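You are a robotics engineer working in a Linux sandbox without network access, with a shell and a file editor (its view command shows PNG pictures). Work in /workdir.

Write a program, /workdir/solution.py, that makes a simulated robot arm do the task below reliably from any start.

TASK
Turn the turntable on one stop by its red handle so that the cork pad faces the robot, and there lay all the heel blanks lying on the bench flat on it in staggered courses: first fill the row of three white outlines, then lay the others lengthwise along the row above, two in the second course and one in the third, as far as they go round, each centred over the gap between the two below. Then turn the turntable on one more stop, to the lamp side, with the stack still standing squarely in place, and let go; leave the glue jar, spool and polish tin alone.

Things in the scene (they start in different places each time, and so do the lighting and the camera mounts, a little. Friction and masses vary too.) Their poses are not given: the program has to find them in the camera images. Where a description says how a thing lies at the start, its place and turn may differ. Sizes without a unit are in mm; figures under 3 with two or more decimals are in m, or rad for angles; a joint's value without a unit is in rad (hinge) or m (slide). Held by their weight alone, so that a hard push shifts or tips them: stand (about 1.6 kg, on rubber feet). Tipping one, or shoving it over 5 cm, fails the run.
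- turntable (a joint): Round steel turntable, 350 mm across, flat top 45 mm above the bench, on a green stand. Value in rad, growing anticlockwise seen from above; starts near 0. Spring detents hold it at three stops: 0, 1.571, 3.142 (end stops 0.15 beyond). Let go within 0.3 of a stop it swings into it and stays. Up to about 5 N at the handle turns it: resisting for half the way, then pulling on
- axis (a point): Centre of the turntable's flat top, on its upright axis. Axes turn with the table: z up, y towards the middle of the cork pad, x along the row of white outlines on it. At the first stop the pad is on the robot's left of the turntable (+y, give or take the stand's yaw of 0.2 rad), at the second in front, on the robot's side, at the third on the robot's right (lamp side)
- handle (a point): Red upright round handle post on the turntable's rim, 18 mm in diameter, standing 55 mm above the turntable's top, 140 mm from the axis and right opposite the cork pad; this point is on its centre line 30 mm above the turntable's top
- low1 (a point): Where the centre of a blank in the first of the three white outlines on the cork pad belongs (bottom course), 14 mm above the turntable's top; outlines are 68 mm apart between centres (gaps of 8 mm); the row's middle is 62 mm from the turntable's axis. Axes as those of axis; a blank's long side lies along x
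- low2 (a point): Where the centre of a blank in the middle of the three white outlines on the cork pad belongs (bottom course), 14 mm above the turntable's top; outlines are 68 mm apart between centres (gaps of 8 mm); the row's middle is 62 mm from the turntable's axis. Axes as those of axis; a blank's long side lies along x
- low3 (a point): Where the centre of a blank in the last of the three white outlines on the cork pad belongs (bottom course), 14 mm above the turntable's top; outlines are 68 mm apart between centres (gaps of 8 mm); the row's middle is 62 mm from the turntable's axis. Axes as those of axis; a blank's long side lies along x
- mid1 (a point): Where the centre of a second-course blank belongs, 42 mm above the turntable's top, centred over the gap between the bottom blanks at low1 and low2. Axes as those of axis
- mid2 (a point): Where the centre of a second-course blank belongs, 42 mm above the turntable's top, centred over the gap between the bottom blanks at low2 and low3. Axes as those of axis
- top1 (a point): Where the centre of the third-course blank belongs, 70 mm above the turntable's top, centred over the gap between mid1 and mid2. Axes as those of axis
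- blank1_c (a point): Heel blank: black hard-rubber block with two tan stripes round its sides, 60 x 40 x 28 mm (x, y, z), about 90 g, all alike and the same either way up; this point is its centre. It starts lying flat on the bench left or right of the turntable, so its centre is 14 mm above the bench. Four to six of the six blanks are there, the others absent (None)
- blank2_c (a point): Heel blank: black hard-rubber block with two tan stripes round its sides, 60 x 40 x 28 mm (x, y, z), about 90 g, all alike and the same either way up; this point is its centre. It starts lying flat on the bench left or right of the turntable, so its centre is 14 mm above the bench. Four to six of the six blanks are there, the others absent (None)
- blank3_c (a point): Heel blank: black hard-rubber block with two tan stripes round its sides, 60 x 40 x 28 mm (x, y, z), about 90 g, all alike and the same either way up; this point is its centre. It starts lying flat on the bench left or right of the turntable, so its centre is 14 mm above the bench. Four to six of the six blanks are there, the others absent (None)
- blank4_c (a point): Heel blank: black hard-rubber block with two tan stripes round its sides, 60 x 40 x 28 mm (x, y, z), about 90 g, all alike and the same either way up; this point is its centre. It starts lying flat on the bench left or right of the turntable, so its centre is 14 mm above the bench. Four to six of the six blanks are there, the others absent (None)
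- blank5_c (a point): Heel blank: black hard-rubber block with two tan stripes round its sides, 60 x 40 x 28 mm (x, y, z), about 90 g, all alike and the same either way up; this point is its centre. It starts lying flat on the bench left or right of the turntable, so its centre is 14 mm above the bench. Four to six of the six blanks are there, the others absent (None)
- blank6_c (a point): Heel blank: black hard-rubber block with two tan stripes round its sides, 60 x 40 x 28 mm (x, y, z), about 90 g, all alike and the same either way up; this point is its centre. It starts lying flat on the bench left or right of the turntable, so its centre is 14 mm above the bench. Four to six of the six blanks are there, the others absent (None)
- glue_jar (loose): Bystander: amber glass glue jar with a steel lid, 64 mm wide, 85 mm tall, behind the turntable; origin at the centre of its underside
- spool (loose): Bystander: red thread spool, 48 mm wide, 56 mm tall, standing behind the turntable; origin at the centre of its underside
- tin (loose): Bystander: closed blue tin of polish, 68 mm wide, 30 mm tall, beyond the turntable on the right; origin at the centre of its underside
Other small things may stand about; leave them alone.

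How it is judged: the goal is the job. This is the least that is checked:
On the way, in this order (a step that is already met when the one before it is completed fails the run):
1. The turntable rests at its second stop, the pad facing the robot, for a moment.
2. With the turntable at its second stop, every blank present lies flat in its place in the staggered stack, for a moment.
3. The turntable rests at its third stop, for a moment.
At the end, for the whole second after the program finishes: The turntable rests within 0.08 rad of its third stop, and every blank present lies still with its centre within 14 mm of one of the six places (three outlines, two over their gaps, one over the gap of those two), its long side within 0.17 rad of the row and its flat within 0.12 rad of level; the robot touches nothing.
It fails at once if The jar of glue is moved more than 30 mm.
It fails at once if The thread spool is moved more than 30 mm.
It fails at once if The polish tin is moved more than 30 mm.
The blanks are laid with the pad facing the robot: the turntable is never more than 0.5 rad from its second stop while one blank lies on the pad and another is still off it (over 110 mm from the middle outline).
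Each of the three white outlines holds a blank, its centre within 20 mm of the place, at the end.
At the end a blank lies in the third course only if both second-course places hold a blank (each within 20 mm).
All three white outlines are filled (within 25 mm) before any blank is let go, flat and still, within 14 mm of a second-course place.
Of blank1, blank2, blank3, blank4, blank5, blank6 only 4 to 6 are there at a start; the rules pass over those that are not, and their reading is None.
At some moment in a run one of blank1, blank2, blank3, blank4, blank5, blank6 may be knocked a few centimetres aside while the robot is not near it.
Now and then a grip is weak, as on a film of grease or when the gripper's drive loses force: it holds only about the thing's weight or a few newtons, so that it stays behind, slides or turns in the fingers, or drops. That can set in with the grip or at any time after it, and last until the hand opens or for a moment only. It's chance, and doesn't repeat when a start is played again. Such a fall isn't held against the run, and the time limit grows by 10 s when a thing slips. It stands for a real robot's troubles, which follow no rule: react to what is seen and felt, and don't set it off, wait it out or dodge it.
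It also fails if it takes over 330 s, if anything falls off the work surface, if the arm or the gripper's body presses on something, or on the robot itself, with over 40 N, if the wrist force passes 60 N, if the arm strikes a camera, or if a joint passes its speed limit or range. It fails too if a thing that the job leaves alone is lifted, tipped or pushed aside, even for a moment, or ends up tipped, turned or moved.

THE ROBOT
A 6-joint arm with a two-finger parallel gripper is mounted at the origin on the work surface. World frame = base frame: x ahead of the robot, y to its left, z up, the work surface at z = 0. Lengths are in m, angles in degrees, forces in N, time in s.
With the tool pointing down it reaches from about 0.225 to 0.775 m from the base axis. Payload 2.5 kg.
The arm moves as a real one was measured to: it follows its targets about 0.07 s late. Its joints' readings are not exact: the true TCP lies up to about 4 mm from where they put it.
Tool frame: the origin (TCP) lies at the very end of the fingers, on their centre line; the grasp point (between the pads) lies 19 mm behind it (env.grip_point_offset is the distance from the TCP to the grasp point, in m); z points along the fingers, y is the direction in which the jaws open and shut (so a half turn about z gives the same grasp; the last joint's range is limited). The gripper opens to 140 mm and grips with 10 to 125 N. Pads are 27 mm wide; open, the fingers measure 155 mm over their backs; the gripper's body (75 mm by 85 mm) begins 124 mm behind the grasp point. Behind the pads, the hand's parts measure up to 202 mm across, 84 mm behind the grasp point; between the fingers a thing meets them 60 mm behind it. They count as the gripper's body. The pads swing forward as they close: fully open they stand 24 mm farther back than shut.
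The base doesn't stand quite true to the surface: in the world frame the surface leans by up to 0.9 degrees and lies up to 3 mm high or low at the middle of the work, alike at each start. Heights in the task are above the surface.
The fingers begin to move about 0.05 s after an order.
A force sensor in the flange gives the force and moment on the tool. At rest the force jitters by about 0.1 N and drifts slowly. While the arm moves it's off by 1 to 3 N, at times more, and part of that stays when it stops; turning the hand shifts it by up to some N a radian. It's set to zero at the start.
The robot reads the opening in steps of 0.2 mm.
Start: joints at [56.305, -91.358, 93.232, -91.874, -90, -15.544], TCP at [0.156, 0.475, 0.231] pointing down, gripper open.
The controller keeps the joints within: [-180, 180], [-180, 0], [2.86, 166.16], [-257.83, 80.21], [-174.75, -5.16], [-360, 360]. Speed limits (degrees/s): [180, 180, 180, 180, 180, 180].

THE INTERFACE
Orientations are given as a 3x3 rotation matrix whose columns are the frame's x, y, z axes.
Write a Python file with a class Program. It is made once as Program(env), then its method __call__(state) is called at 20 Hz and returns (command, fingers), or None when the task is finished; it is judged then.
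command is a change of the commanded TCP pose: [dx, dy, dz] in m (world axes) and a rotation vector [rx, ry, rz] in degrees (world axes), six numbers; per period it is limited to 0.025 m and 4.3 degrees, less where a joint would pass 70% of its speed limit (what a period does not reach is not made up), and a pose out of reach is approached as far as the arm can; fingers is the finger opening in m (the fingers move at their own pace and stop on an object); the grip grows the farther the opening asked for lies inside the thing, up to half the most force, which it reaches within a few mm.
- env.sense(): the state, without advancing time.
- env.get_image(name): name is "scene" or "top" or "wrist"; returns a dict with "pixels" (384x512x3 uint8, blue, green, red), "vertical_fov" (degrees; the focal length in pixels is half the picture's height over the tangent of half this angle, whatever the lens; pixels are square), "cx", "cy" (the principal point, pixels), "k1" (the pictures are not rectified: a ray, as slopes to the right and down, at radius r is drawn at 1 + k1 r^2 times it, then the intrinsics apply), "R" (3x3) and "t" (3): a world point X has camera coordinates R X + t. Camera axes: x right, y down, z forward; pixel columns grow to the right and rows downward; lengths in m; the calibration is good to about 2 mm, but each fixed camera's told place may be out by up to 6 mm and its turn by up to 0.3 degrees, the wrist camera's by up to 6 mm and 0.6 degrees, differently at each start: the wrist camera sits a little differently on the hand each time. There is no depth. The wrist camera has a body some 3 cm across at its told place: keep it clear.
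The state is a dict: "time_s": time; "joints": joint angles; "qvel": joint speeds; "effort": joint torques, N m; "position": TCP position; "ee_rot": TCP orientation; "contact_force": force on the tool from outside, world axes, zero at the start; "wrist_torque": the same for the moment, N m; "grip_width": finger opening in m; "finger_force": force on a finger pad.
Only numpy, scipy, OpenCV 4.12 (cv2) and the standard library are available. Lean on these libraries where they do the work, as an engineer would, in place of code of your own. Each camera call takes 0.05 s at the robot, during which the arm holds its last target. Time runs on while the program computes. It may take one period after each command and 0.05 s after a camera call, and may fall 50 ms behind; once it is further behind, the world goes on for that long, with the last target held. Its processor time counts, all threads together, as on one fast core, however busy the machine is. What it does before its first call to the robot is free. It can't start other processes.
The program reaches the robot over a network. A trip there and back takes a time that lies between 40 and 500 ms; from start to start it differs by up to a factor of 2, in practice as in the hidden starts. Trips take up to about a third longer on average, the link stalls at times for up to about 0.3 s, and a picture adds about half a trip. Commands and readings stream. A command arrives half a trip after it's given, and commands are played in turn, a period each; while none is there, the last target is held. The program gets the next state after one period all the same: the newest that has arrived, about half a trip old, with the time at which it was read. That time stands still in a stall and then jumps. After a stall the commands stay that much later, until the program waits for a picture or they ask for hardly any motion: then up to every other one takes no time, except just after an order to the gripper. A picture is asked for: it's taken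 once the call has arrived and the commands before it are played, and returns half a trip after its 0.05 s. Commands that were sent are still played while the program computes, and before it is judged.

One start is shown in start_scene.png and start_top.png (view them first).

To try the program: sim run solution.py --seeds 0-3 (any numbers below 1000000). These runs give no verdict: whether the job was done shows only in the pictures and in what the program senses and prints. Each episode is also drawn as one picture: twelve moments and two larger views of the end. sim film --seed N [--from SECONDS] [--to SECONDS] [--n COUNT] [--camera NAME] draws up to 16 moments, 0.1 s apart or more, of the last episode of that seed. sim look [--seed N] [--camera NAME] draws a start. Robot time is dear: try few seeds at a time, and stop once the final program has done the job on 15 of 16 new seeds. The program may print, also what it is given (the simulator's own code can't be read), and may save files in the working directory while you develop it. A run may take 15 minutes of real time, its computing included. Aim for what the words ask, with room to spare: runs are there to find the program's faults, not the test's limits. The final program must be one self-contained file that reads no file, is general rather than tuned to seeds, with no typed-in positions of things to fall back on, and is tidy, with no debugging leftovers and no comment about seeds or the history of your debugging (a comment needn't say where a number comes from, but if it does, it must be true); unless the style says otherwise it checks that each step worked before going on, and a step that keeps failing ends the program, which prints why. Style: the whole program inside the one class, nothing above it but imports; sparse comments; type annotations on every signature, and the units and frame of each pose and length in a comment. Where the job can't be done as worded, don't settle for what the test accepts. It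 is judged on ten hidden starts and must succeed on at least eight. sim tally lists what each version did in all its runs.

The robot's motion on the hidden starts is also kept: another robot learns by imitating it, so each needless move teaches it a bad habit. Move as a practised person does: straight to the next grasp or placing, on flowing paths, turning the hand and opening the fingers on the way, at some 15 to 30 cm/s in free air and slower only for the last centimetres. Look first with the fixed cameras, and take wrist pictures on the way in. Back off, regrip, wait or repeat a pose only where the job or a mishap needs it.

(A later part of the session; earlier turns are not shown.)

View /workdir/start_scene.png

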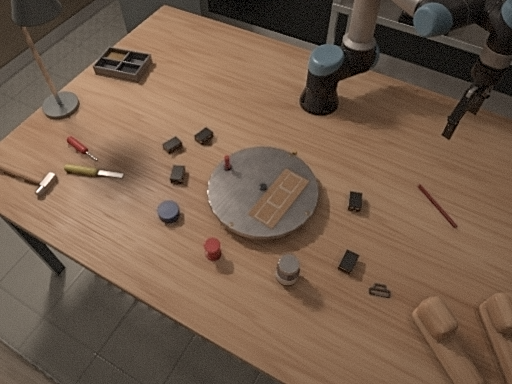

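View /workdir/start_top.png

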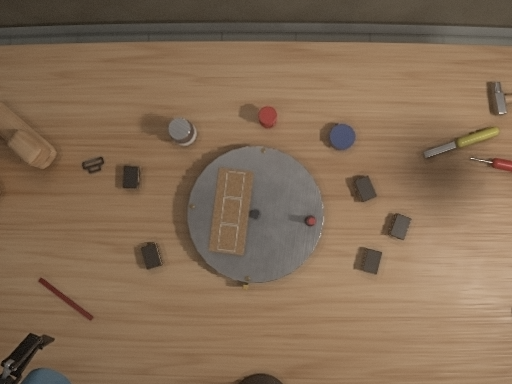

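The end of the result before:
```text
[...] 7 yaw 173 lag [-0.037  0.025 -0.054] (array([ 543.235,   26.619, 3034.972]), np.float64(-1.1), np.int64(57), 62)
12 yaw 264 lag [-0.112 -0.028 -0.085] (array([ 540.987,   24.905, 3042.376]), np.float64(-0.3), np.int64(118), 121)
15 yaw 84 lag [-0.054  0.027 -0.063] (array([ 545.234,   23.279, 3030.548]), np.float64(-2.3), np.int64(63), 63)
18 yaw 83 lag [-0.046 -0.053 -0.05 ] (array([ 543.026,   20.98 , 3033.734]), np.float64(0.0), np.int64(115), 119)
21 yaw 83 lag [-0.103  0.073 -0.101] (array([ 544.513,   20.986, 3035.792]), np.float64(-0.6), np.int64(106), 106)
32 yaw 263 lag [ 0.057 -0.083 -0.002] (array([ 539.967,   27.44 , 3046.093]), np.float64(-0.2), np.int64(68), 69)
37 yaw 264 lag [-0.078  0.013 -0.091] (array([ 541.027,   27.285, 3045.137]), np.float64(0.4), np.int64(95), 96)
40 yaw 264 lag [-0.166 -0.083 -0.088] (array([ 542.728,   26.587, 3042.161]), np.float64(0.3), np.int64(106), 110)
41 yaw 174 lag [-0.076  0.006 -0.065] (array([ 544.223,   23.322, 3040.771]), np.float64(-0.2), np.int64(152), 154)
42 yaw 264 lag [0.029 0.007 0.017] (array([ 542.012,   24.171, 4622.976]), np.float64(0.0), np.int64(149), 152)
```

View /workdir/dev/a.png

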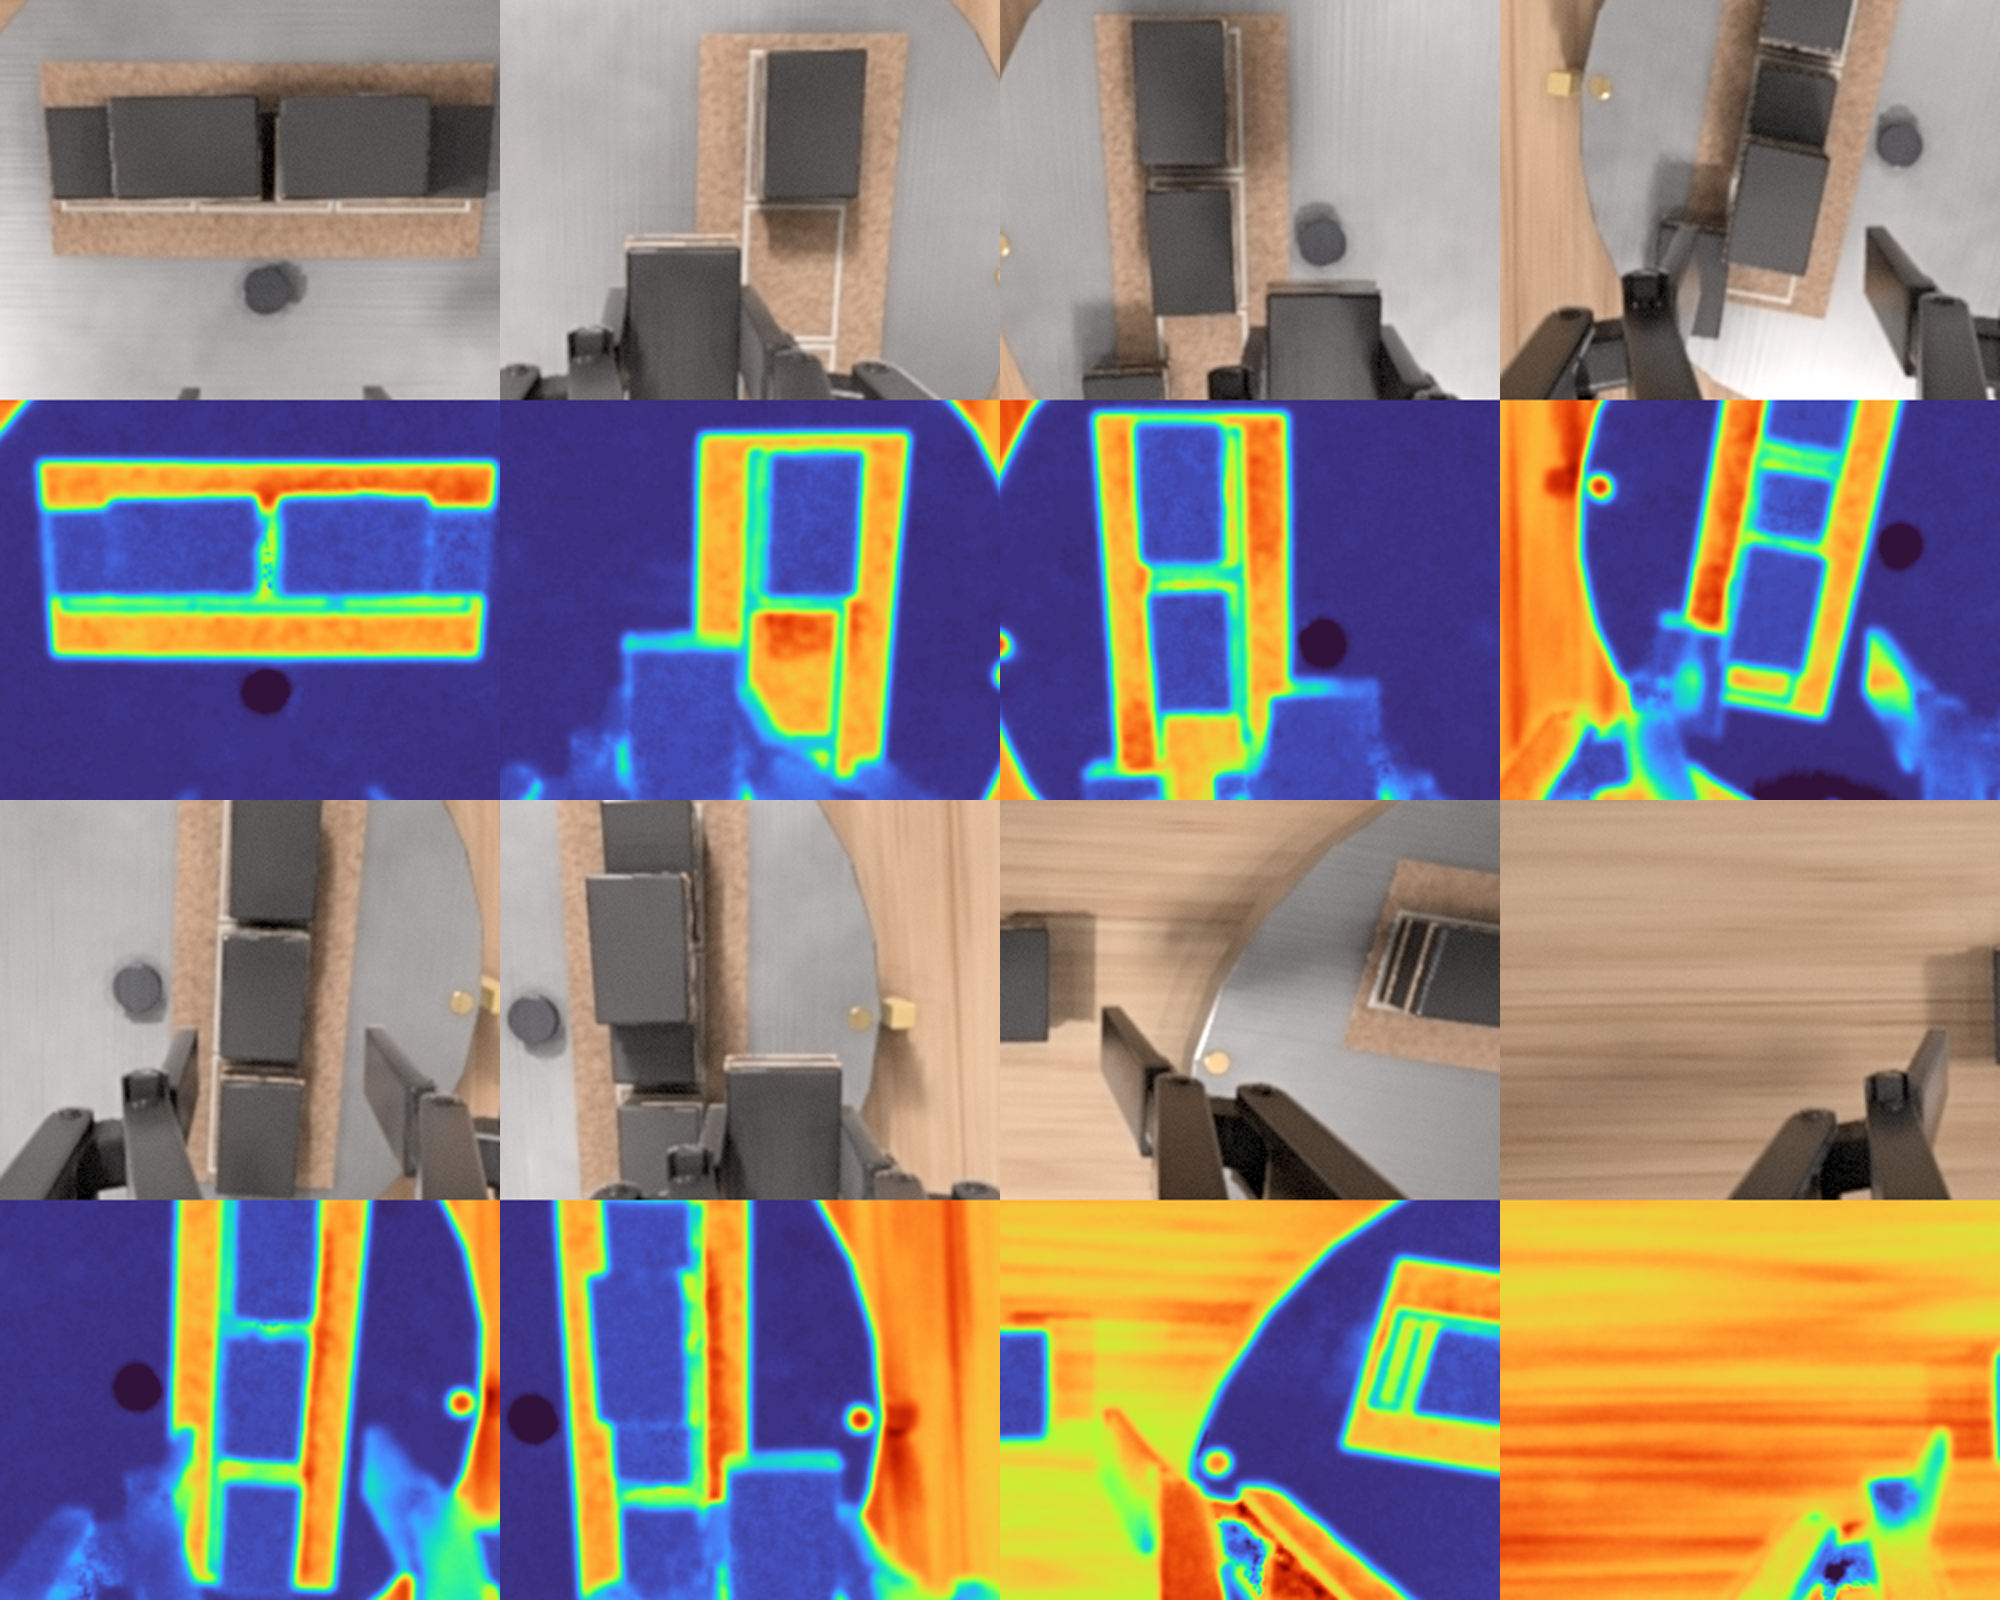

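```bash
cd /workdir; cat > dev/v.py <<'E'
from off0 import *
from itertools import product
shots,log=pickle.load(open('dev/run_7047.pkl','rb'))
o=[]
for i in (3,5,7,15):
    s=shots[i]; p=Program(None); p.__dict__.update(s['before']); p.state=s['state']; p.posture=s['posture'];p.camera_shift={'wrist':np.array([.002,.001,-.0009])}
    v=p.make_view(s['name'],s['shot']); half=s['state']['grip_width']/2; back=.024*(half/.07)**2.4; print(half)
    im=cv2.resize(s['shot']['pixels'],None,fx=2,fy=2,interpolation=cv2.INTER_CUBIC)
    tip, root = (-back, 0.0135, half, half + 0.0075), (-back - 0.065, 0.0135, half, half + 0.0075)
    hinge, base = (-back - 0.068, 0.0135, half - 0.001, half + 0.036), (-0.165, 0.018, 0.007, 0.062)
    bodies = [np.array([(sx * depth, side * y, z) for z, depth, *span in part for y in span for sx in (-1, 1)]) for part in ((tip, root), (hinge, base)) for side in (-1, 1)]
    bodies.append(np.array(list(product((-0.037, 0.032), (-0.043, 0.043), (-0.15, -0.16)))))
    for b in bodies: cv2.polylines(im,[cv2.convexHull(np.int32(p.project(v,p.apply(v.hand,b))*2))],True,(0,255,0),1)
    o.append(im[300:])
cv2.imwrite('dev/a.png',np.vstack([np.hstack(o[:2]),np.hstack(o[2:])]))
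E
python3 dev/v.py
```

View /workdir/dev/a.png

```text
0.030049000000000003
0.040994
0.029651
0.019701
```

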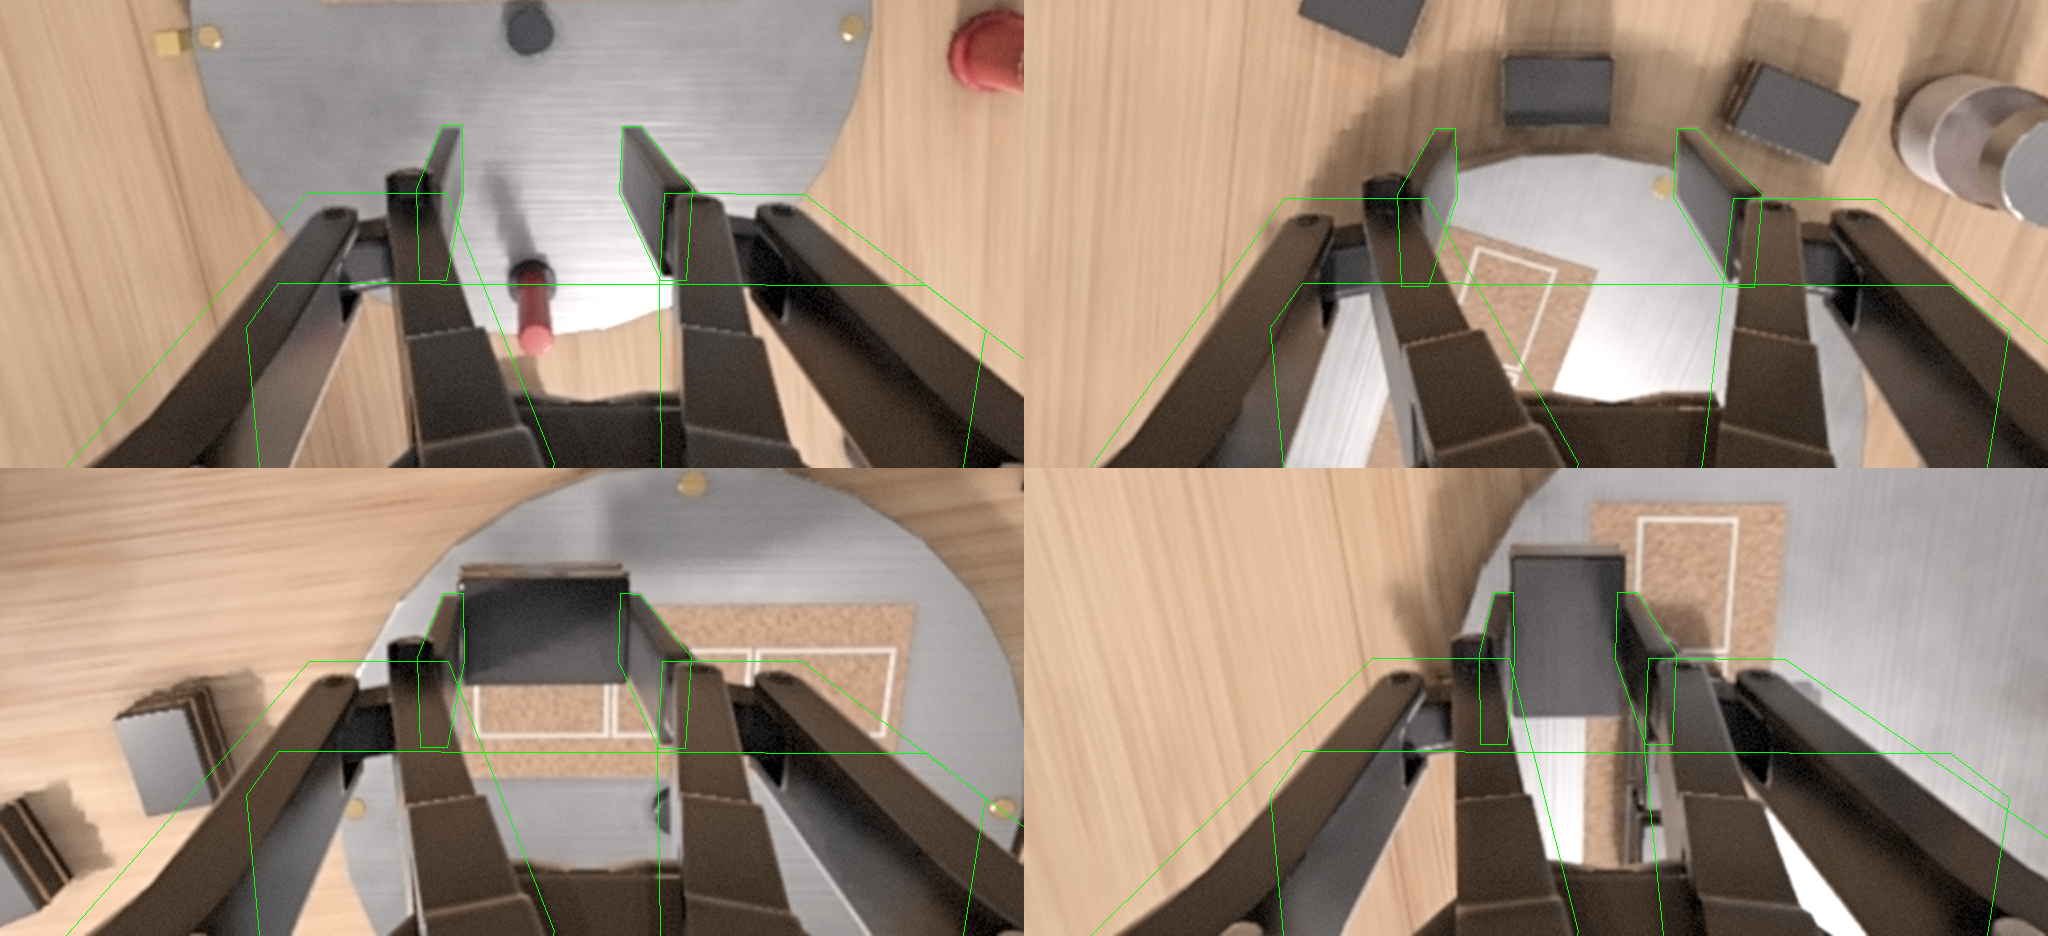

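```bash
cd /workdir; cp solution.py dev/v1.py; cat > solution.py <<'E'
from itertools import product
from types import SimpleNamespace as Record
from typing import Any, Callable, Generator, Optional, Sequence

import cv2
import numpy as np
from scipy import ndimage
from scipy.optimize import least_squares
from scipy.spatial import cKDTree
from scipy.spatial.transform import Rotation


class Program:
    """Turns the pad to the robot, stacks the heel blanks on it and turns it on to the lamp side.

    Lengths are in m and angles in rad. Unless a comment says otherwise, points and 4x4 poses are in
    the bench frame: the base frame tilted so that the bench is z = 0. A posture is [x, y, z, yaw,
    tilt, roll] of the TCP in that frame; at zero angles the tool points down with its x axis ahead.
    A table pose is [x, y, bearing]: the turntable's axis and the direction from it to the pad.
    """

    Steps = Generator[tuple[np.ndarray, float], None, Any]
    Test = Callable[[], bool]

    class Stuck(Exception):
        """A step keeps failing."""

    class Blank:
        def __init__(self, pose: np.ndarray, sure: bool = True, close_up: bool = False) -> None:
            self.pose = pose  # of its centre; m, bench frame
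            self.sure = sure  # the pose explains the pictures well
            self.close_up = close_up  # measured in the latest wrist picture

    PERIOD = 0.05  # s
    BENCH_LEAN = (-0.0141, -0.0021, 0.0)  # rotation vector; rad, base frame, measured by touch
    BENCH_ORIGIN = (0.0, 0.0, 0.0009)  # m, base frame, measured by touch

    # m, blank frame
    SIZE = np.array([0.060, 0.040, 0.028])
    CORNERS = np.array(list(product((-0.5, 0.5), repeat=3))) * SIZE
    RESTS = ((0.0, 0.0), (0.0, np.pi / 2), (np.pi / 2, 0.0))  # pitch, roll: flat, on its side, on its end

    # m, table frame: origin on the bench under the axis, y towards the pad, x along the row
    TABLE_TOP, TABLE_RADIUS, HANDLE_RADIUS, ROW = 0.045, 0.175, 0.140, 0.062
    PAD_HALF = np.array([0.108, 0.045])
    SLOTS = ((-0.068, 0), (0.0, 0), (0.068, 0), (-0.034, 1), (0.034, 1), (0.0, 2))  # x, course
    NEEDS = ((), (), (), (0, 1, 2), (0, 1, 2), (3, 4))  # the slots to be filled before each

    # m, tool frame
    FINGER_WIDTH, FINGER_THICKNESS = 0.027, 0.0075
    TIP_LIFT = 0.006  # fingertips above the underside of a gripped blank
    SQUEEZE = 0.0012  # a light grip, so that a blank slides in the fingers before it presses hard
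    HANDLE_GRIP = 0.0175  # lighter still, so that the post can slide along the pads
    ROOMY = 0.0045  # enough room on both sides of a finger

    FAST, NEAR, SLOW, CREEP = 0.28, 0.16, 0.08, 0.012  # m/s
    TURN_RATE = 1.2  # rad/s
    TIP_OVER = 0.96  # rad of hand tilt that lets a standing blank fall flat

    def __init__(self, env: Any) -> None:
        self.env = env
        self.base_from_bench = self.pose(self.BENCH_ORIGIN, Rotation.from_rotvec(self.BENCH_LEAN).as_matrix())
        self.bench_from_base = np.linalg.inv(self.base_from_bench)
        self.state: dict = {}
        self.posture = np.zeros(6)  # as commanded
        self.opening = 0.14  # m, as commanded
        self.mount = np.eye(4)  # the wrist camera's told pose; m, tool frame
        self.mount_shift = np.zeros(3)  # its correction; m, tool frame
        self.camera_fix = {"top": np.eye(4), "scene": np.eye(4)}  # corrections of the told poses
        self.table = np.zeros(3)
        self.bystanders: list[np.ndarray] = []  # points covering the top of each
        self.blanks: list[Program.Blank] = []  # those whose place is known; not the one in the hand
        self.count = 0
        self.job = self.run()

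    def __call__(self, state: dict) -> Optional[tuple[np.ndarray, float]]:
        self.state = state
        try:
            return next(self.job, None)
        except self.Stuck as why:
            print(f"Stopped: {why}.")
            return None

    # ---------------------------------------------------------------- the job

    def run(self) -> Steps:
        self.posture = self.sensed_posture()
        overview = self.survey()
        first_sight = yield from self.view_table()
        second_stop = self.table[2] + np.pi / 2
        yield from self.turn_to_robot(second_stop, first_sight, overview)
        for _ in range(5):
            yield from self.build_stack()
            if not (yield from self.stack_stands()):
                continue
            yield from self.turn_to(second_stop + np.pi / 2)
            if len(self.filled()) == self.count:
                print(f"Done: {self.count} blanks stacked and the turntable at its third stop.")
                return
            print("The stack has shifted; turning it back to mend it.")
            yield from self.turn_to(second_stop)
        raise self.Stuck("the stack does not stay in place")

    def turn_to_robot(self, stop: float, first: Record, overview: Record) -> Steps:
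        """The first turn, during which the cameras are calibrated."""
        for _ in range(3):
            if (yield from self.swing_handle(stop)):
                second = self.fit_table(self.look("wrist"), self.table, free_height=True)
                yield from self.let_go(0.055)
                if second is not None and abs(second.table[2] - stop) < 0.06:
                    self.calibrate(first, second, overview)
                    return
            yield from self.view_table()
        raise self.Stuck("the turntable does not reach its second stop")

    def turn_to(self, stop: float) -> Steps:
        for _ in range(3):
            if (yield from self.swing_handle(stop)):
                yield from self.let_go(0.055)
            yield from self.stack_stands()
            if abs(self.table[2] - stop) < 0.06:
                return
        raise self.Stuck("the turntable does not reach its next stop")

    def swing_handle(self, stop: float) -> Steps:
        """Grips the handle and leads it round until the pad has the given bearing."""
        def at_handle(bearing: float, height: float) -> np.ndarray:
            xy = self.table[:2] - self.HANDLE_RADIUS * np.array([np.cos(bearing), np.sin(bearing)])
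            return np.r_[xy, self.TABLE_TOP + height, bearing, 0.0, 0.0]

        start, grip_height = self.table[2], 0.019  # m above the turntable's top
        route = [(at_handle(start, 0.07), self.FAST), (at_handle(start, grip_height), self.NEAR)]
        if not (yield from self.move(route, self.bump_guard())):
            yield from self.back_off()
            return False
        self.opening = self.HANDLE_GRIP
        yield from self.wait(1.5, self.shut_to(0.022))
        duration = 0.5 + max(abs(stop - start) * self.HANDLE_RADIUS / self.NEAR, 0.5)
        for share in self.progress(self.ticks(duration), duration, 0.5):
            yield self.step(at_handle(start + share * (stop - start), grip_height))
        self.move_table(np.r_[self.table[:2], stop])
        return True

    def view_table(self) -> Steps:
        """Looks at the pad from near the handle, and updates the table pose."""
        yield from self.travel(self.on_table([0.0, -0.078, 0.0])[:2], self.table[2], 0.06, floor=0.165)
        for _ in range(3):
            view = self.look("wrist")
            sight = (self.fit_table(view, self.table, free_height=True)
                     or self.fit_table(view, self.scan_bearing(view, self.table), free_height=True))
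            if sight is not None:
                self.move_table(sight.table)
                return sight
        raise self.Stuck("the wrist camera cannot make out the turntable")

    def stack_stands(self) -> Steps:
        sight = yield from self.view_table()
        self.mark_blanks(sight.view)
        self.refresh([sight.view], self.count)
        return len(self.filled()) == self.count

    def build_stack(self) -> Steps:
        tries, best = 0, len(self.filled())
        while len(self.filled()) < self.count:
            tries += 1
            if tries > 20 or self.state["time_s"] > 310:
                raise self.Stuck(f"no headway with {len(self.filled())} of {self.count} blanks laid")
            if len(self.blanks) < self.count:
                yield from self.search()
                continue
            plan = yield from self.approach(self.choose())
            held = None if plan is None else (yield from self.pick(plan))
            if held is not None and not (yield from self.lay(held)):
                yield from self.set_down(held)
            if len(self.filled()) > best:
                tries, best = 0, len(self.filled())

    def approach(self, plan: Record) -> Steps:
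        """Flies over a blank; gives the plan as corrected by the wrist camera, if it still holds."""
        yield from self.travel(plan.grip[:2], self.nearest_yaw(plan.grip[3]), max(plan.opening, 0.062),
                               floor=plan.grip[2] + 0.08)
        self.refresh([self.observe("wrist")], self.count)
        if len(self.blanks) < self.count or len(self.filled()) == self.count:
            return None
        plan = self.choose()
        plan.grip[3] = self.nearest_yaw(plan.grip[3])
        offset = plan.grip - self.posture
        return plan if plan.blank.close_up and np.hypot(*offset[:2]) < 0.05 and abs(offset[3]) < 0.5 else None

    def pick(self, plan: Record) -> Steps:
        """Grips the planned blank; gives what is known of it in the hand, or None."""
        blank, grip = plan.blank, plan.grip
        self.blanks.remove(blank)
        self.opening = plan.opening
        above = np.r_[grip[:2], max(self.corners(blank.pose)[:, 2].max(), self.TABLE_TOP) + 0.012, grip[3:]]
        speed = self.NEAR if blank.sure and plan.margin >= self.ROOMY else self.CREEP
        if not (yield from self.move([(above, self.FAST), (grip, speed)], self.bump_guard())):
            print("The fingers met something on the way down.")
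            yield from self.back_off()
            return None
        self.opening = plan.width - self.SQUEEZE
        yield from self.wait(0.1)
        self.refresh([self.observe("top")], self.count - 1)
        yield from self.wait(1.0, self.shut_to(plan.width))
        sure = blank.sure and self.state["grip_width"] < plan.width + 0.001
        if not sure:
            self.opening = self.SIZE[2] - 2 * self.SQUEEZE
            yield from self.wait(0.6)
            if not self.empty_handed():
                # The pads give about 1 mm for 20 N.
                self.opening = self.state["grip_width"] + self.state["finger_force"] / 20e3 - self.SQUEEZE
                yield from self.wait(0.3)
        if self.empty_handed():
            print("The fingers closed on nothing.")
            yield from self.let_go(plan.opening)
            return None
        if sure and plan.slot is not None and not self.open_slots(plan.axis):
            print("The stack needs mending first.")
            self.blanks.append(blank)
            yield from self.let_go(plan.opening)
            return None
        pose = np.linalg.inv(self.hand(grip)) @ blank.pose  # m, tool frame
        return Record(pose=pose, axis=plan.axis, slot=plan.slot if sure else None)

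    def lay(self, held: Record) -> Steps:
        """Carries the held blank to the stack; False if it has to go to the bench instead."""
        if held.slot is None:
            return False
        for _ in range(3):
            xy, yaw = self.inspection_spot(held)
            floor = max(0.13, self.slot_pose(held.slot)[2, 3] + 0.04)
            if not (yield from self.travel(xy, yaw, self.opening, floor, self.empty_handed)):
                break
            square = self.inspect(held)
            if self.empty_handed():
                break
            slots = self.open_slots(held.axis)
            if not (square and slots and len(self.blanks) == self.count - 1):
                return False
            held.slot = held.slot if held.slot in slots else slots[0]
            if (yield from self.lower_into_slot(held)):
                self.blanks.append(self.Blank(self.slot_pose(held.slot)))
                yield from self.let_go(self.opening + 0.014)
                return True
            if self.empty_handed():
                break
            print("The blank met something above its place.")
            yield from self.back_off()
        else:
            return False
        print("The blank slipped out of the fingers.")
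        return True

    def lower_into_slot(self, held: Record) -> Steps:
        place = self.slot_pose(held.slot)
        goal = np.r_[0.0, 0.0, 0.0, self.nearest_yaw(self.grip_posture(place, held.axis)[3]), 0.0, 0.0]
        goal[:3] = place[:3, 3] + [0, 0, 0.0005] - (self.hand(goal) @ held.pose)[:3, 3]
        bumped = self.bump_guard()

        def trouble() -> bool:
            return self.empty_handed() or (self.posture[2] < goal[2] + 0.04 and bumped())

        above = goal + [0, 0, self.SIZE[2] + 0.014, 0, 0, 0]
        if (yield from self.move([(above, self.FAST), (goal, self.SLOW)], trouble)):
            yield from self.wait(0.8, self.arrived)
        return not self.empty_handed() and max(self.posture[2], self.sensed_posture()[2]) < goal[2] + 0.004

    def inspect(self, held: Record) -> bool:
        """Measures table, stack and held blank in one wrist picture; False if the blank sits askew."""
        view = self.observe("wrist", held.pose)
        expected, to_tool = view.hand @ held.pose, np.linalg.inv(view.hand)
        fit = self.fit_blank([view], expected, self.blanks, free=(0, 1, 2))
        seen = to_tool @ fit.pose  # m, tool frame
        sag = seen[2, 3] - held.pose[2, 3]
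        square = fit.score > 0.75 and abs(seen[0, 3]) < 0.015 and abs(sag) < 0.02
        if square and sag > 0.005:
            print(f"The blank has slid {sag * 1000:.0f} mm in the fingers.")
            held.pose = seen
        elif square:
            held.pose = to_tool @ self.fit_blank([view], expected, self.blanks, free=(0, 1)).pose
        view.known &= ~self.silhouettes(view, [self.corners(view.hand @ held.pose)], 0.004 if square else 0.02)
        self.refresh([view], self.count - 1)
        return square

    def set_down(self, held: Record) -> Steps:
        """Puts the held blank on a free patch of bench, tipping it over if it is not flat."""
        print("Putting the blank on the bench to take it afresh.")
        tilt = self.TIP_OVER if abs(held.pose[0, 2]) > 0.75 else 0.0
        xy = self.free_patch(tilt)
        yaw = np.pi if tilt else self.nearest_yaw(self.posture[3])
        if not (yield from self.travel(xy, yaw, self.opening, self.cruise_height(xy) + 0.02, self.empty_handed)):
            return
        goal = np.r_[xy, 0.0, yaw, tilt, 0.0]
        depth = -self.corners(self.hand(goal) @ held.pose)[:, 2].min()
        goal[2] = max(depth, self.FINGER_WIDTH / 2 * np.sin(tilt)) + 0.002
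        above = goal + [0, 0, 0.05, 0, 0, 0]
        if tilt:
            yield from self.move([(above, self.FAST)])
        yield from self.move([(above, self.FAST), (goal, self.SLOW)], self.bump_guard())
        yield from self.let_go(self.opening + 0.02)
        if tilt:
            yield from self.move([(above, self.FAST), (np.r_[xy, 0.09, yaw, 0.0, 0.0], self.FAST)])

    def let_go(self, opening: float) -> Steps:
        self.opening = opening
        yield from self.wait(0.2)

    def search(self) -> Steps:
        """Finds missing blanks: from where the hand is, then at the stack, then with the arm aside."""
        yield from self.travel(self.posture[:2], self.posture[3], max(self.opening, 0.062), self.posture[2])
        yield from self.wait(0.25)
        self.refresh([self.observe("wrist"), self.observe("top")], self.count)
        if len(self.blanks) < self.count:
            self.find_blanks([self.observe("scene")], self.count, 1000e-6)
        if len(self.blanks) == self.count:
            return
        close_up = (yield from self.view_table()).view
        self.mark_blanks(close_up)
        self.refresh([close_up, self.observe("top")], self.count, 300e-6)
        for side in (-1, 1):
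            if len(self.blanks) == self.count:
                return
            yield from self.travel(np.array([0.3, side * 0.4]), np.pi, self.opening, floor=0.2)
            self.refresh([close_up, self.observe("top")], self.count, 300e-6)
            self.find_blanks([self.observe("wrist")], self.count, 600e-6)

    # ---------------------------------------------------------------- planning

    def slot_pose(self, slot: int) -> np.ndarray:
        x, course = self.SLOTS[slot]
        centre = [x, self.ROW, self.TABLE_TOP + (course + 0.5) * self.SIZE[2]]  # m, table frame
        return self.table_frame(self.table) @ self.pose(centre, np.eye(3))

    def filled(self) -> dict[int, Blank]:
        """The blanks that lie properly in the stack, by slot."""
        stack: dict[int, Program.Blank] = {}
        for slot, needs in enumerate(self.NEEDS):
            if all(n in stack for n in needs):
                place = self.slot_pose(slot)
                stack.update((slot, blank) for blank in self.blanks if self.alike(blank.pose, place))
        return stack

    def vacant(self, moving: Optional[Blank] = None) -> list[int]:
        """The empty slots whose turn it is."""
        stack = [slot for slot, blank in self.filled().items() if blank is not moving]
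        return [slot for slot, needs in enumerate(self.NEEDS) if slot not in stack and set(needs) <= set(stack)]

    def open_slots(self, axis: int, moving: Optional[Blank] = None) -> list[int]:
        """The vacant slots with room for a blank gripped across the given axis of its own."""
        points, slots = self.obstacles(moving), []
        for slot in self.vacant(moving):
            place = self.slot_pose(slot)
            local = self.apply(np.linalg.inv(place), points)
            in_way = (np.abs(local[:, :2]) < self.SIZE[:2] / 2 + 0.001).all(1) & (local[:, 2] > 0)
            room = self.clearance(self.grip_posture(place, axis), self.SIZE[axis] + 0.014, points)
            if not in_way.any() and room > 0.002:
                slots.append(slot)
        return slots

    def choose(self) -> Record:
        """The best next grasp, with its slot (None if the blank must go by way of the bench)."""
        laid = self.filled().values()
        plans = [plan for blank in self.blanks if blank not in laid and not self.covered(blank)
                 for plan in self.plans_for(blank) if plan.margin > 0.0005]
        if not plans:
            raise self.Stuck("there is no room for the fingers at any remaining blank")
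        return plans[int(np.argmin([plan.cost for plan in plans]))]

    def plans_for(self, blank: Blank) -> list[Record]:
        """Both grasps of a blank, each with a cost: m of travel, and penalties that outweigh it."""
        centre, points, plans = blank.pose[:3, 3], self.obstacles(blank), []
        upright = int(np.abs(blank.pose[2, :3]).argmax())
        for axis in {0, 1, 2} - {upright}:
            plan = self.grasp(blank, axis, points)
            slots = self.open_slots(axis, blank) if upright == 2 and blank.sure else []
            ways = [np.linalg.norm(self.slot_pose(slot)[:3, 3] - centre) + 0.2 * (slot == 4)
                    + 0.2 * (slot == 1 and axis == 0) for slot in slots]
            plan.slot = slots[int(np.argmin(ways))] if slots else None
            plan.cost = (np.linalg.norm(centre[:2] - self.posture[:2]) + 2.0 * (not slots) + 1.0 * (axis == 2)
                         + 0.1 * abs(self.nearest_yaw(plan.grip[3]) - self.posture[3]))
            if plan.margin < self.ROOMY:
                plan.cost += 5.0 + 1000 * (self.ROOMY - plan.margin)
            if centre[2] > self.TABLE_TOP:
                plan.cost -= 3.0 + 10 * centre[2]
            if axis == 0 and upright == 2:
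                # Held by its ends a blank needs a slot without neighbours, so one that is hemmed in goes first.
                hemmed_in = self.grasp(blank, 1, self.obstacles(fixed_only=True)).margin < self.ROOMY
                plan.cost += -1.0 if hemmed_in and slots else 0.6
            plans.append(plan)
        return plans

    def covered(self, blank: Blank) -> bool:
        return any(other.pose[2, 3] > blank.pose[2, 3] + 0.02 and self.overlap(other.pose, blank.pose) > 0.1
                   for other in self.blanks)

    def grasp(self, blank: Blank, axis: int, points: np.ndarray) -> Record:
        """The grasp across an axis, opened so as to leave most room inside and outside the fingers."""
        grip, width = self.grip_posture(blank.pose, axis), self.SIZE[axis]
        near = points[np.abs(points[:, :2] - grip[:2]).max(1) < 0.12]
        best = Record(blank=blank, axis=axis, grip=grip, width=width, opening=width, margin=-1.0)
        for gap in np.arange(0.011 if blank.sure else 0.017, 0.0005, -0.001):
            if gap <= best.margin:
                break
            margin = min(gap, self.clearance(grip, width + 2 * gap, near))
            if margin > best.margin:
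                best.margin, best.opening = margin, width + 2 * gap
        return best

    def grip_posture(self, pose: np.ndarray, axis: int) -> np.ndarray:
        z = self.corners(pose)[:, 2].min() + self.TIP_LIFT
        return np.r_[pose[:2, 3], z, np.arctan2(pose[1, axis], pose[0, axis]) + np.pi / 2, 0.0, 0.0]

    def inspection_spot(self, held: Record) -> tuple[np.ndarray, float]:
        """The xy and yaw, on the way in, from which the wrist camera sees the whole row past the fingers."""
        place, middle, options = self.slot_pose(held.slot), self.slot_pose(1)[:2, 3], []
        for yaw, side in product(self.equivalent_yaws(self.grip_posture(place, held.axis)[3]), (-1, 1)):
            row = [0.092, side * 0.05]  # the row's middle; m, tool frame
            xy = middle - self.hand(np.r_[0, 0, 0, yaw, 0, 0])[:2, :2] @ row
            seconds = (max(np.linalg.norm(xy - self.posture[:2]) / self.FAST, abs(yaw - self.posture[3]) / self.TURN_RATE)
                       + (np.linalg.norm(xy - self.posture[:2]) + 2 * np.linalg.norm(place[:2, 3] - xy)) / self.FAST)
            options.append((seconds, len(options), xy, yaw))
        return min(options)[2:]

    @staticmethod
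    def equivalent_yaws(yaw: float) -> np.ndarray:
        """The yaws that give the same grasp and suit the last joint's range."""
        options = yaw % np.pi + np.pi * np.arange(-1, 2)
        return options[(options > -1.0) & (options < 5.1)]

    def nearest_yaw(self, yaw: float) -> float:
        options = self.equivalent_yaws(yaw)
        return float(options[np.abs(options - self.posture[3]).argmin()])

    def rim(self, inset: float = 0.0, spacing: float = 0.1) -> np.ndarray:
        """Points round the turntable's top, spaced by an angle; m, table frame."""
        around, radius = np.arange(0, 2 * np.pi, spacing), self.TABLE_RADIUS - inset
        return np.c_[radius * np.cos(around), radius * np.sin(around), np.full(len(around), self.TABLE_TOP)]

    def posts(self) -> list[np.ndarray]:
        """Points covering the tops of the hub and the handle."""
        disc = np.mgrid[-1:1:11j, -1:1:11j].reshape(2, -1).T
        disc = disc[np.hypot(*disc.T) <= 1]
        parts = ((0.0, 0.014, 0.055), (-self.HANDLE_RADIUS, 0.016, 0.100))  # y, radius, z; m, table frame
        return [self.on_table(np.c_[disc * radius + [0, y], np.full(len(disc), z)]) for y, radius, z in parts]

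    def obstacles(self, moving: Optional[Blank] = None, fixed_only: bool = False) -> np.ndarray:
        """Points covering the tops of everything that stands on the bench."""
        clouds = [self.on_table(self.rim(inset, 0.02)) for inset in np.arange(0, 0.04, 0.006)]
        shares = np.mgrid[0:1:13j, 0:1:13j].reshape(2, -1).T
        for blank in () if fixed_only else self.blanks:
            if blank is not moving:
                face = self.top_face(blank.pose)
                clouds.append(face[0] + shares @ (face[1:3] - face[0]))
        return np.vstack(clouds + self.posts() + self.bystanders)

    def clearance(self, posture: np.ndarray, opening: float, points: np.ndarray) -> float:
        """The horizontal room between the upright hand and the obstacle points."""
        x, y, z = self.apply(np.linalg.inv(self.hand(posture)), points).T
        # Height above the fingertips, half depth, inner and outer half span; m, tool frame.
        parts = ((-0.003, self.FINGER_WIDTH / 2, opening / 2, opening / 2 + self.FINGER_THICKNESS),
                 (0.052, 0.020, 0.0, opening / 2 + 0.036), (0.080, 0.022, 0.0, 0.064 + 0.27 * opening))
        room = 0.1
        for height, depth, inner, outer in parts:
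            dx, dy = np.abs(x[-z > height]) - depth, np.abs(y[-z > height])
            gaps = np.hypot(np.maximum(dx, 0), np.maximum(np.maximum(dy - outer, inner - dy), 0))
            room = gaps.min(initial=room)
        return room

    def cruise_height(self, xy: np.ndarray) -> float:
        """The TCP height that clears everything along the straight way to xy."""
        points, way = self.obstacles(), xy - self.posture[:2]
        offset = points[:, :2] - self.posture[:2]
        share = np.clip(offset @ way / (way @ way + 1e-9), 0, 1)
        beside = np.linalg.norm(offset - share[:, None] * way, axis=1) < 0.06
        return points[beside, 2].max(initial=0.055) + 0.03

    def free_patch(self, tilt: float) -> np.ndarray:
        """The xy of a roomy spot on the bench; a tilted hand also needs room on its far side."""
        xs, ys = np.arange(0.3, 0.44 if tilt else 0.6, 0.02), np.arange(0.18, 0.41, 0.02)
        spots = np.array(list(product(xs, np.r_[ys, -ys])))
        spots = spots[np.linalg.norm(spots - self.table[:2], axis=1) > self.TABLE_RADIUS]
        points = self.obstacles()
        room = cKDTree(points[:, :2]).query(spots)[0]
        for ahead in np.arange(0.03, 0.25, 0.03) if tilt else ():
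            tall = points[points[:, 2] > ahead / np.tan(tilt) - 0.045]
            if len(tall):
                room = np.minimum(room, cKDTree(tall[:, :2]).query(spots + [ahead, 0])[0])
        distance = np.linalg.norm(spots - self.posture[:2], axis=1)
        return spots[np.argmax(np.minimum(room, 0.095 if tilt else 0.07) - 0.03 * distance)]

    # ---------------------------------------------------------------- motion

    def step(self, posture: np.ndarray) -> tuple[np.ndarray, float]:
        """The command to the next posture: m and degrees, base frame."""
        old, new = (self.base_from_bench @ self.hand(p) for p in (self.posture, posture))
        self.posture = posture
        turn = Rotation.from_matrix(new[:3, :3] @ old[:3, :3].T).as_rotvec(degrees=True)
        return np.r_[new[:3, 3] - old[:3, 3], turn], self.opening

    def ticks(self, duration: float) -> np.ndarray:
        return self.PERIOD * np.arange(1, np.ceil(duration / self.PERIOD - 1e-6) + 1)

    @staticmethod
    def progress(time: np.ndarray, duration: float, ramp: float) -> np.ndarray:
        """The share of a way covered, at a speed that rises and falls smoothly over the ramp time."""
        def covered(t: np.ndarray) -> np.ndarray:
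            rising = np.clip(t, 0, ramp)
            return (rising - ramp / np.pi * np.sin(np.pi * rising / ramp)) / 2 + np.maximum(t - ramp, 0)

        return (covered(time) - covered(time - (duration - ramp))) / (duration - ramp)

    def move(self, route: Sequence[tuple[np.ndarray, float]], alarm: Optional[Test] = None,
             opening: Optional[float] = None) -> Steps:
        """Flows through (posture, speed) waypoints, rounding the corners; False if the alarm stopped it.

        The fingers take the new opening on the last leg."""
        legs, last, end, last_ramp = [], self.posture, 0.0, 0.0
        for posture, speed in route:
            length, angle = np.linalg.norm((posture - last).reshape(2, 3), axis=1)
            ramp = float(np.clip(np.sqrt(length / 0.7 + angle / 4), 0.1, 0.45))
            duration = max(length / speed, angle / self.TURN_RATE, ramp) + ramp
            start = end - min(ramp, last_ramp)
            legs.append((posture - last, start, duration, ramp))
            last, end, last_ramp = posture, start + duration, ramp
        times, velocity = self.ticks(end), np.zeros(6)
        path = self.posture + sum(np.outer(self.progress(times - t, span, r), change) for change, t, span, r in legs)
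        for time, posture in zip(times, path):
            if alarm is not None and alarm():
                velocity[2] = max(velocity[2], 0.0)
                for share in (0.75, 0.5, 0.25) if np.abs(velocity).max() > 0.001 else ():
                    yield self.step(self.posture + share * velocity)
                return False
            if opening is not None and time > start + ramp:
                self.opening = opening
            velocity = posture - self.posture
            yield self.step(posture)
        return True

    def travel(self, xy: np.ndarray, yaw: float, opening: float, floor: float, alarm: Optional[Test] = None) -> Steps:
        """Rises clear of all things on the way and flies to xy, arriving no lower than the floor."""
        cruise = self.cruise_height(xy)
        goal = np.r_[xy, max(cruise, floor), yaw, 0.0, 0.0]
        route = [(goal, self.FAST)]
        if self.posture[2] < cruise - 0.005:
            route.insert(0, (np.r_[self.posture[:2], cruise, self.posture[3:]], self.FAST))
        return (yield from self.move(route, alarm, opening))

    def back_off(self) -> Steps:
        yield self.step(np.r_[self.posture[:2], max(self.posture[2], self.sensed_posture()[2]), self.posture[3:]])
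        yield from self.move([(self.posture + [0, 0, 0.05, 0, 0, 0], self.FAST)])

    def wait(self, seconds: float, until: Optional[Test] = None) -> Steps:
        for _ in self.ticks(seconds):
            if until is not None and until():
                return
            yield np.zeros(6), self.opening

    def sensed_posture(self) -> np.ndarray:
        hand = self.bench_from_base @ self.pose(self.state["position"], self.state["ee_rot"])
        yaw, pitch, roll = Rotation.from_matrix(hand[:3, :3] * [1, -1, -1]).as_euler("ZYX")
        return np.r_[hand[:3, 3], yaw, -pitch, roll]

    def arrived(self) -> bool:
        return np.linalg.norm(self.sensed_posture()[:3] - self.posture[:3]) < 0.001

    def empty_handed(self) -> bool:
        return self.state["finger_force"] < 0.3 and self.state["grip_width"] < self.opening + 0.0003

    def shut_to(self, width: float) -> Test:
        def shut() -> bool:
            return self.state["grip_width"] < width + 0.0002

        return shut

    def bump_guard(self) -> Test:
        rest = self.state["contact_force"][2]

        def bumped() -> bool:
            return self.state["contact_force"][2] - rest > 8.0

        return bumped

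    # ---------------------------------------------------------------- geometry

    @staticmethod
    def pose(position: Sequence[float], rotation: np.ndarray) -> np.ndarray:
        pose = np.eye(4)
        pose[:3, :3], pose[:3, 3] = rotation, position
        return pose

    @staticmethod
    def spin(angle: float) -> np.ndarray:
        c, s = np.cos(angle), np.sin(angle)
        return np.array([[c, -s, 0], [s, c, 0], [0, 0, 1]])

    @staticmethod
    def apply(pose: np.ndarray, points: np.ndarray) -> np.ndarray:
        return points @ pose[:3, :3].T + pose[:3, 3]

    def hand(self, posture: np.ndarray) -> np.ndarray:
        yaw, tilt, roll = posture[3:]
        return self.pose(posture[:3], Rotation.from_euler("ZYX", [yaw, -tilt, roll + np.pi]).as_matrix())

    def table_frame(self, table: np.ndarray) -> np.ndarray:
        return self.pose([table[0], table[1], 0.0], self.spin(table[2] - np.pi / 2))

    def on_table(self, points: Sequence) -> np.ndarray:
        """From the table frame to the bench frame."""
        return self.apply(self.table_frame(self.table), np.asarray(points))

    def move_table(self, table: np.ndarray) -> None:
        carry = self.table_frame(table) @ np.linalg.inv(self.table_frame(self.table))
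        for blank in self.blanks:
            if blank.pose[2, 3] > self.TABLE_TOP:
                blank.pose = carry @ blank.pose
        self.table = table

    def corners(self, pose: np.ndarray) -> np.ndarray:
        return self.apply(pose, self.CORNERS)

    def top_face(self, pose: np.ndarray) -> np.ndarray:
        axis = np.abs(pose[2, :3]).argmax()
        return self.corners(pose)[self.CORNERS[:, axis] * pose[2, axis] > 0]

    def overlap(self, a: np.ndarray, b: np.ndarray) -> float:
        """The common part of two blanks' footprints, as a share of the second."""
        first, second = (cv2.convexHull(np.float32(self.top_face(p)[:, :2] * 1000)) for p in (a, b))
        return cv2.intersectConvexConvex(first, second)[0] / cv2.contourArea(second)

    @staticmethod
    def alike(a: np.ndarray, b: np.ndarray) -> bool:
        parallel = np.abs((a[:3, :3] * b[:3, :3]).sum(0)).min() > np.cos(0.11)
        return bool(parallel and np.linalg.norm(a[:3, 3] - b[:3, 3]) < 0.007)

    # ---------------------------------------------------------------- cameras

    def look(self, name: str) -> Record:
        """A picture, with its camera's pose and the pixels that the robot does not hide."""
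        shot = self.env.get_image(name)
        self.state = self.env.sense()
        camera = self.bench_from_base @ np.linalg.inv(self.pose(shot["t"], shot["R"]))
        if name == "wrist":
            hand = camera @ np.linalg.inv(self.mount)
            camera[:3, 3] += hand[:3, :3] @ self.mount_shift
        else:
            hand, camera = self.hand(self.sensed_posture()), self.camera_fix[name] @ camera
        pixels = shot["pixels"].astype(np.float32)
        view = Record(name=name, camera=camera, hand=hand, centre=np.array([shot["cx"], shot["cy"]]), k1=shot["k1"],
                      focal=len(pixels) / 2 / np.tan(np.radians(shot["vertical_fov"]) / 2),
                      light=cv2.cvtColor(pixels, cv2.COLOR_BGR2GRAY),
                      warmth=cv2.GaussianBlur(pixels[..., 2] - pixels[..., 0], (0, 0), 0.8))
        view.known = ~(self.finger_mask(view) if name == "wrist" else self.arm_mask(view))
        return view

    def observe(self, name: str, held: Optional[np.ndarray] = None) -> Record:
        """A picture, lined up with the turntable and marked; held is a blank's pose in the tool frame."""
        view = self.look(name)
        hidden = [] if held is None else [self.corners(view.hand @ held)]
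        sight = self.fit_table(view, self.table, hidden=hidden)
        if sight is not None and name == "wrist":
            self.move_table(sight.table)
        elif sight is not None:
            view.camera = self.align(sight) @ view.camera
        self.mark_blanks(view)
        return view

    def align(self, sight: Record) -> np.ndarray:
        """Moves a fixed camera's pose so that it sees the turntable where the wrist camera does."""
        fix = self.table_frame(self.table) @ np.linalg.inv(self.table_frame(sight.table))
        fix[2, 3] = sight.rise
        self.camera_fix[sight.view.name] = fix @ self.camera_fix[sight.view.name]
        return fix

    @staticmethod
    def project(view: Record, points: np.ndarray) -> np.ndarray:
        local = (points - view.camera[:3, 3]) @ view.camera[:3, :3]
        slope = np.clip(local[..., :2] / np.maximum(local[..., 2:], 0.02), -1.4, 1.4)
        return slope * (1 + view.k1 * (slope ** 2).sum(-1, keepdims=True)) * view.focal + view.centre

    @staticmethod
    def unproject(view: Record, pixels: np.ndarray, z: float) -> np.ndarray:
        drawn = (np.reshape(pixels, (-1, 1, 2)) - view.centre) / view.focal
        slope = cv2.undistortPoints(drawn, np.eye(3), np.array([view.k1, 0, 0, 0]))[:, 0]
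        rays = np.c_[slope, np.ones(len(slope))] @ view.camera[:3, :3].T
        return view.camera[:3, 3] + rays * (z - view.camera[2, 3]) / rays[:, 2:]

    @staticmethod
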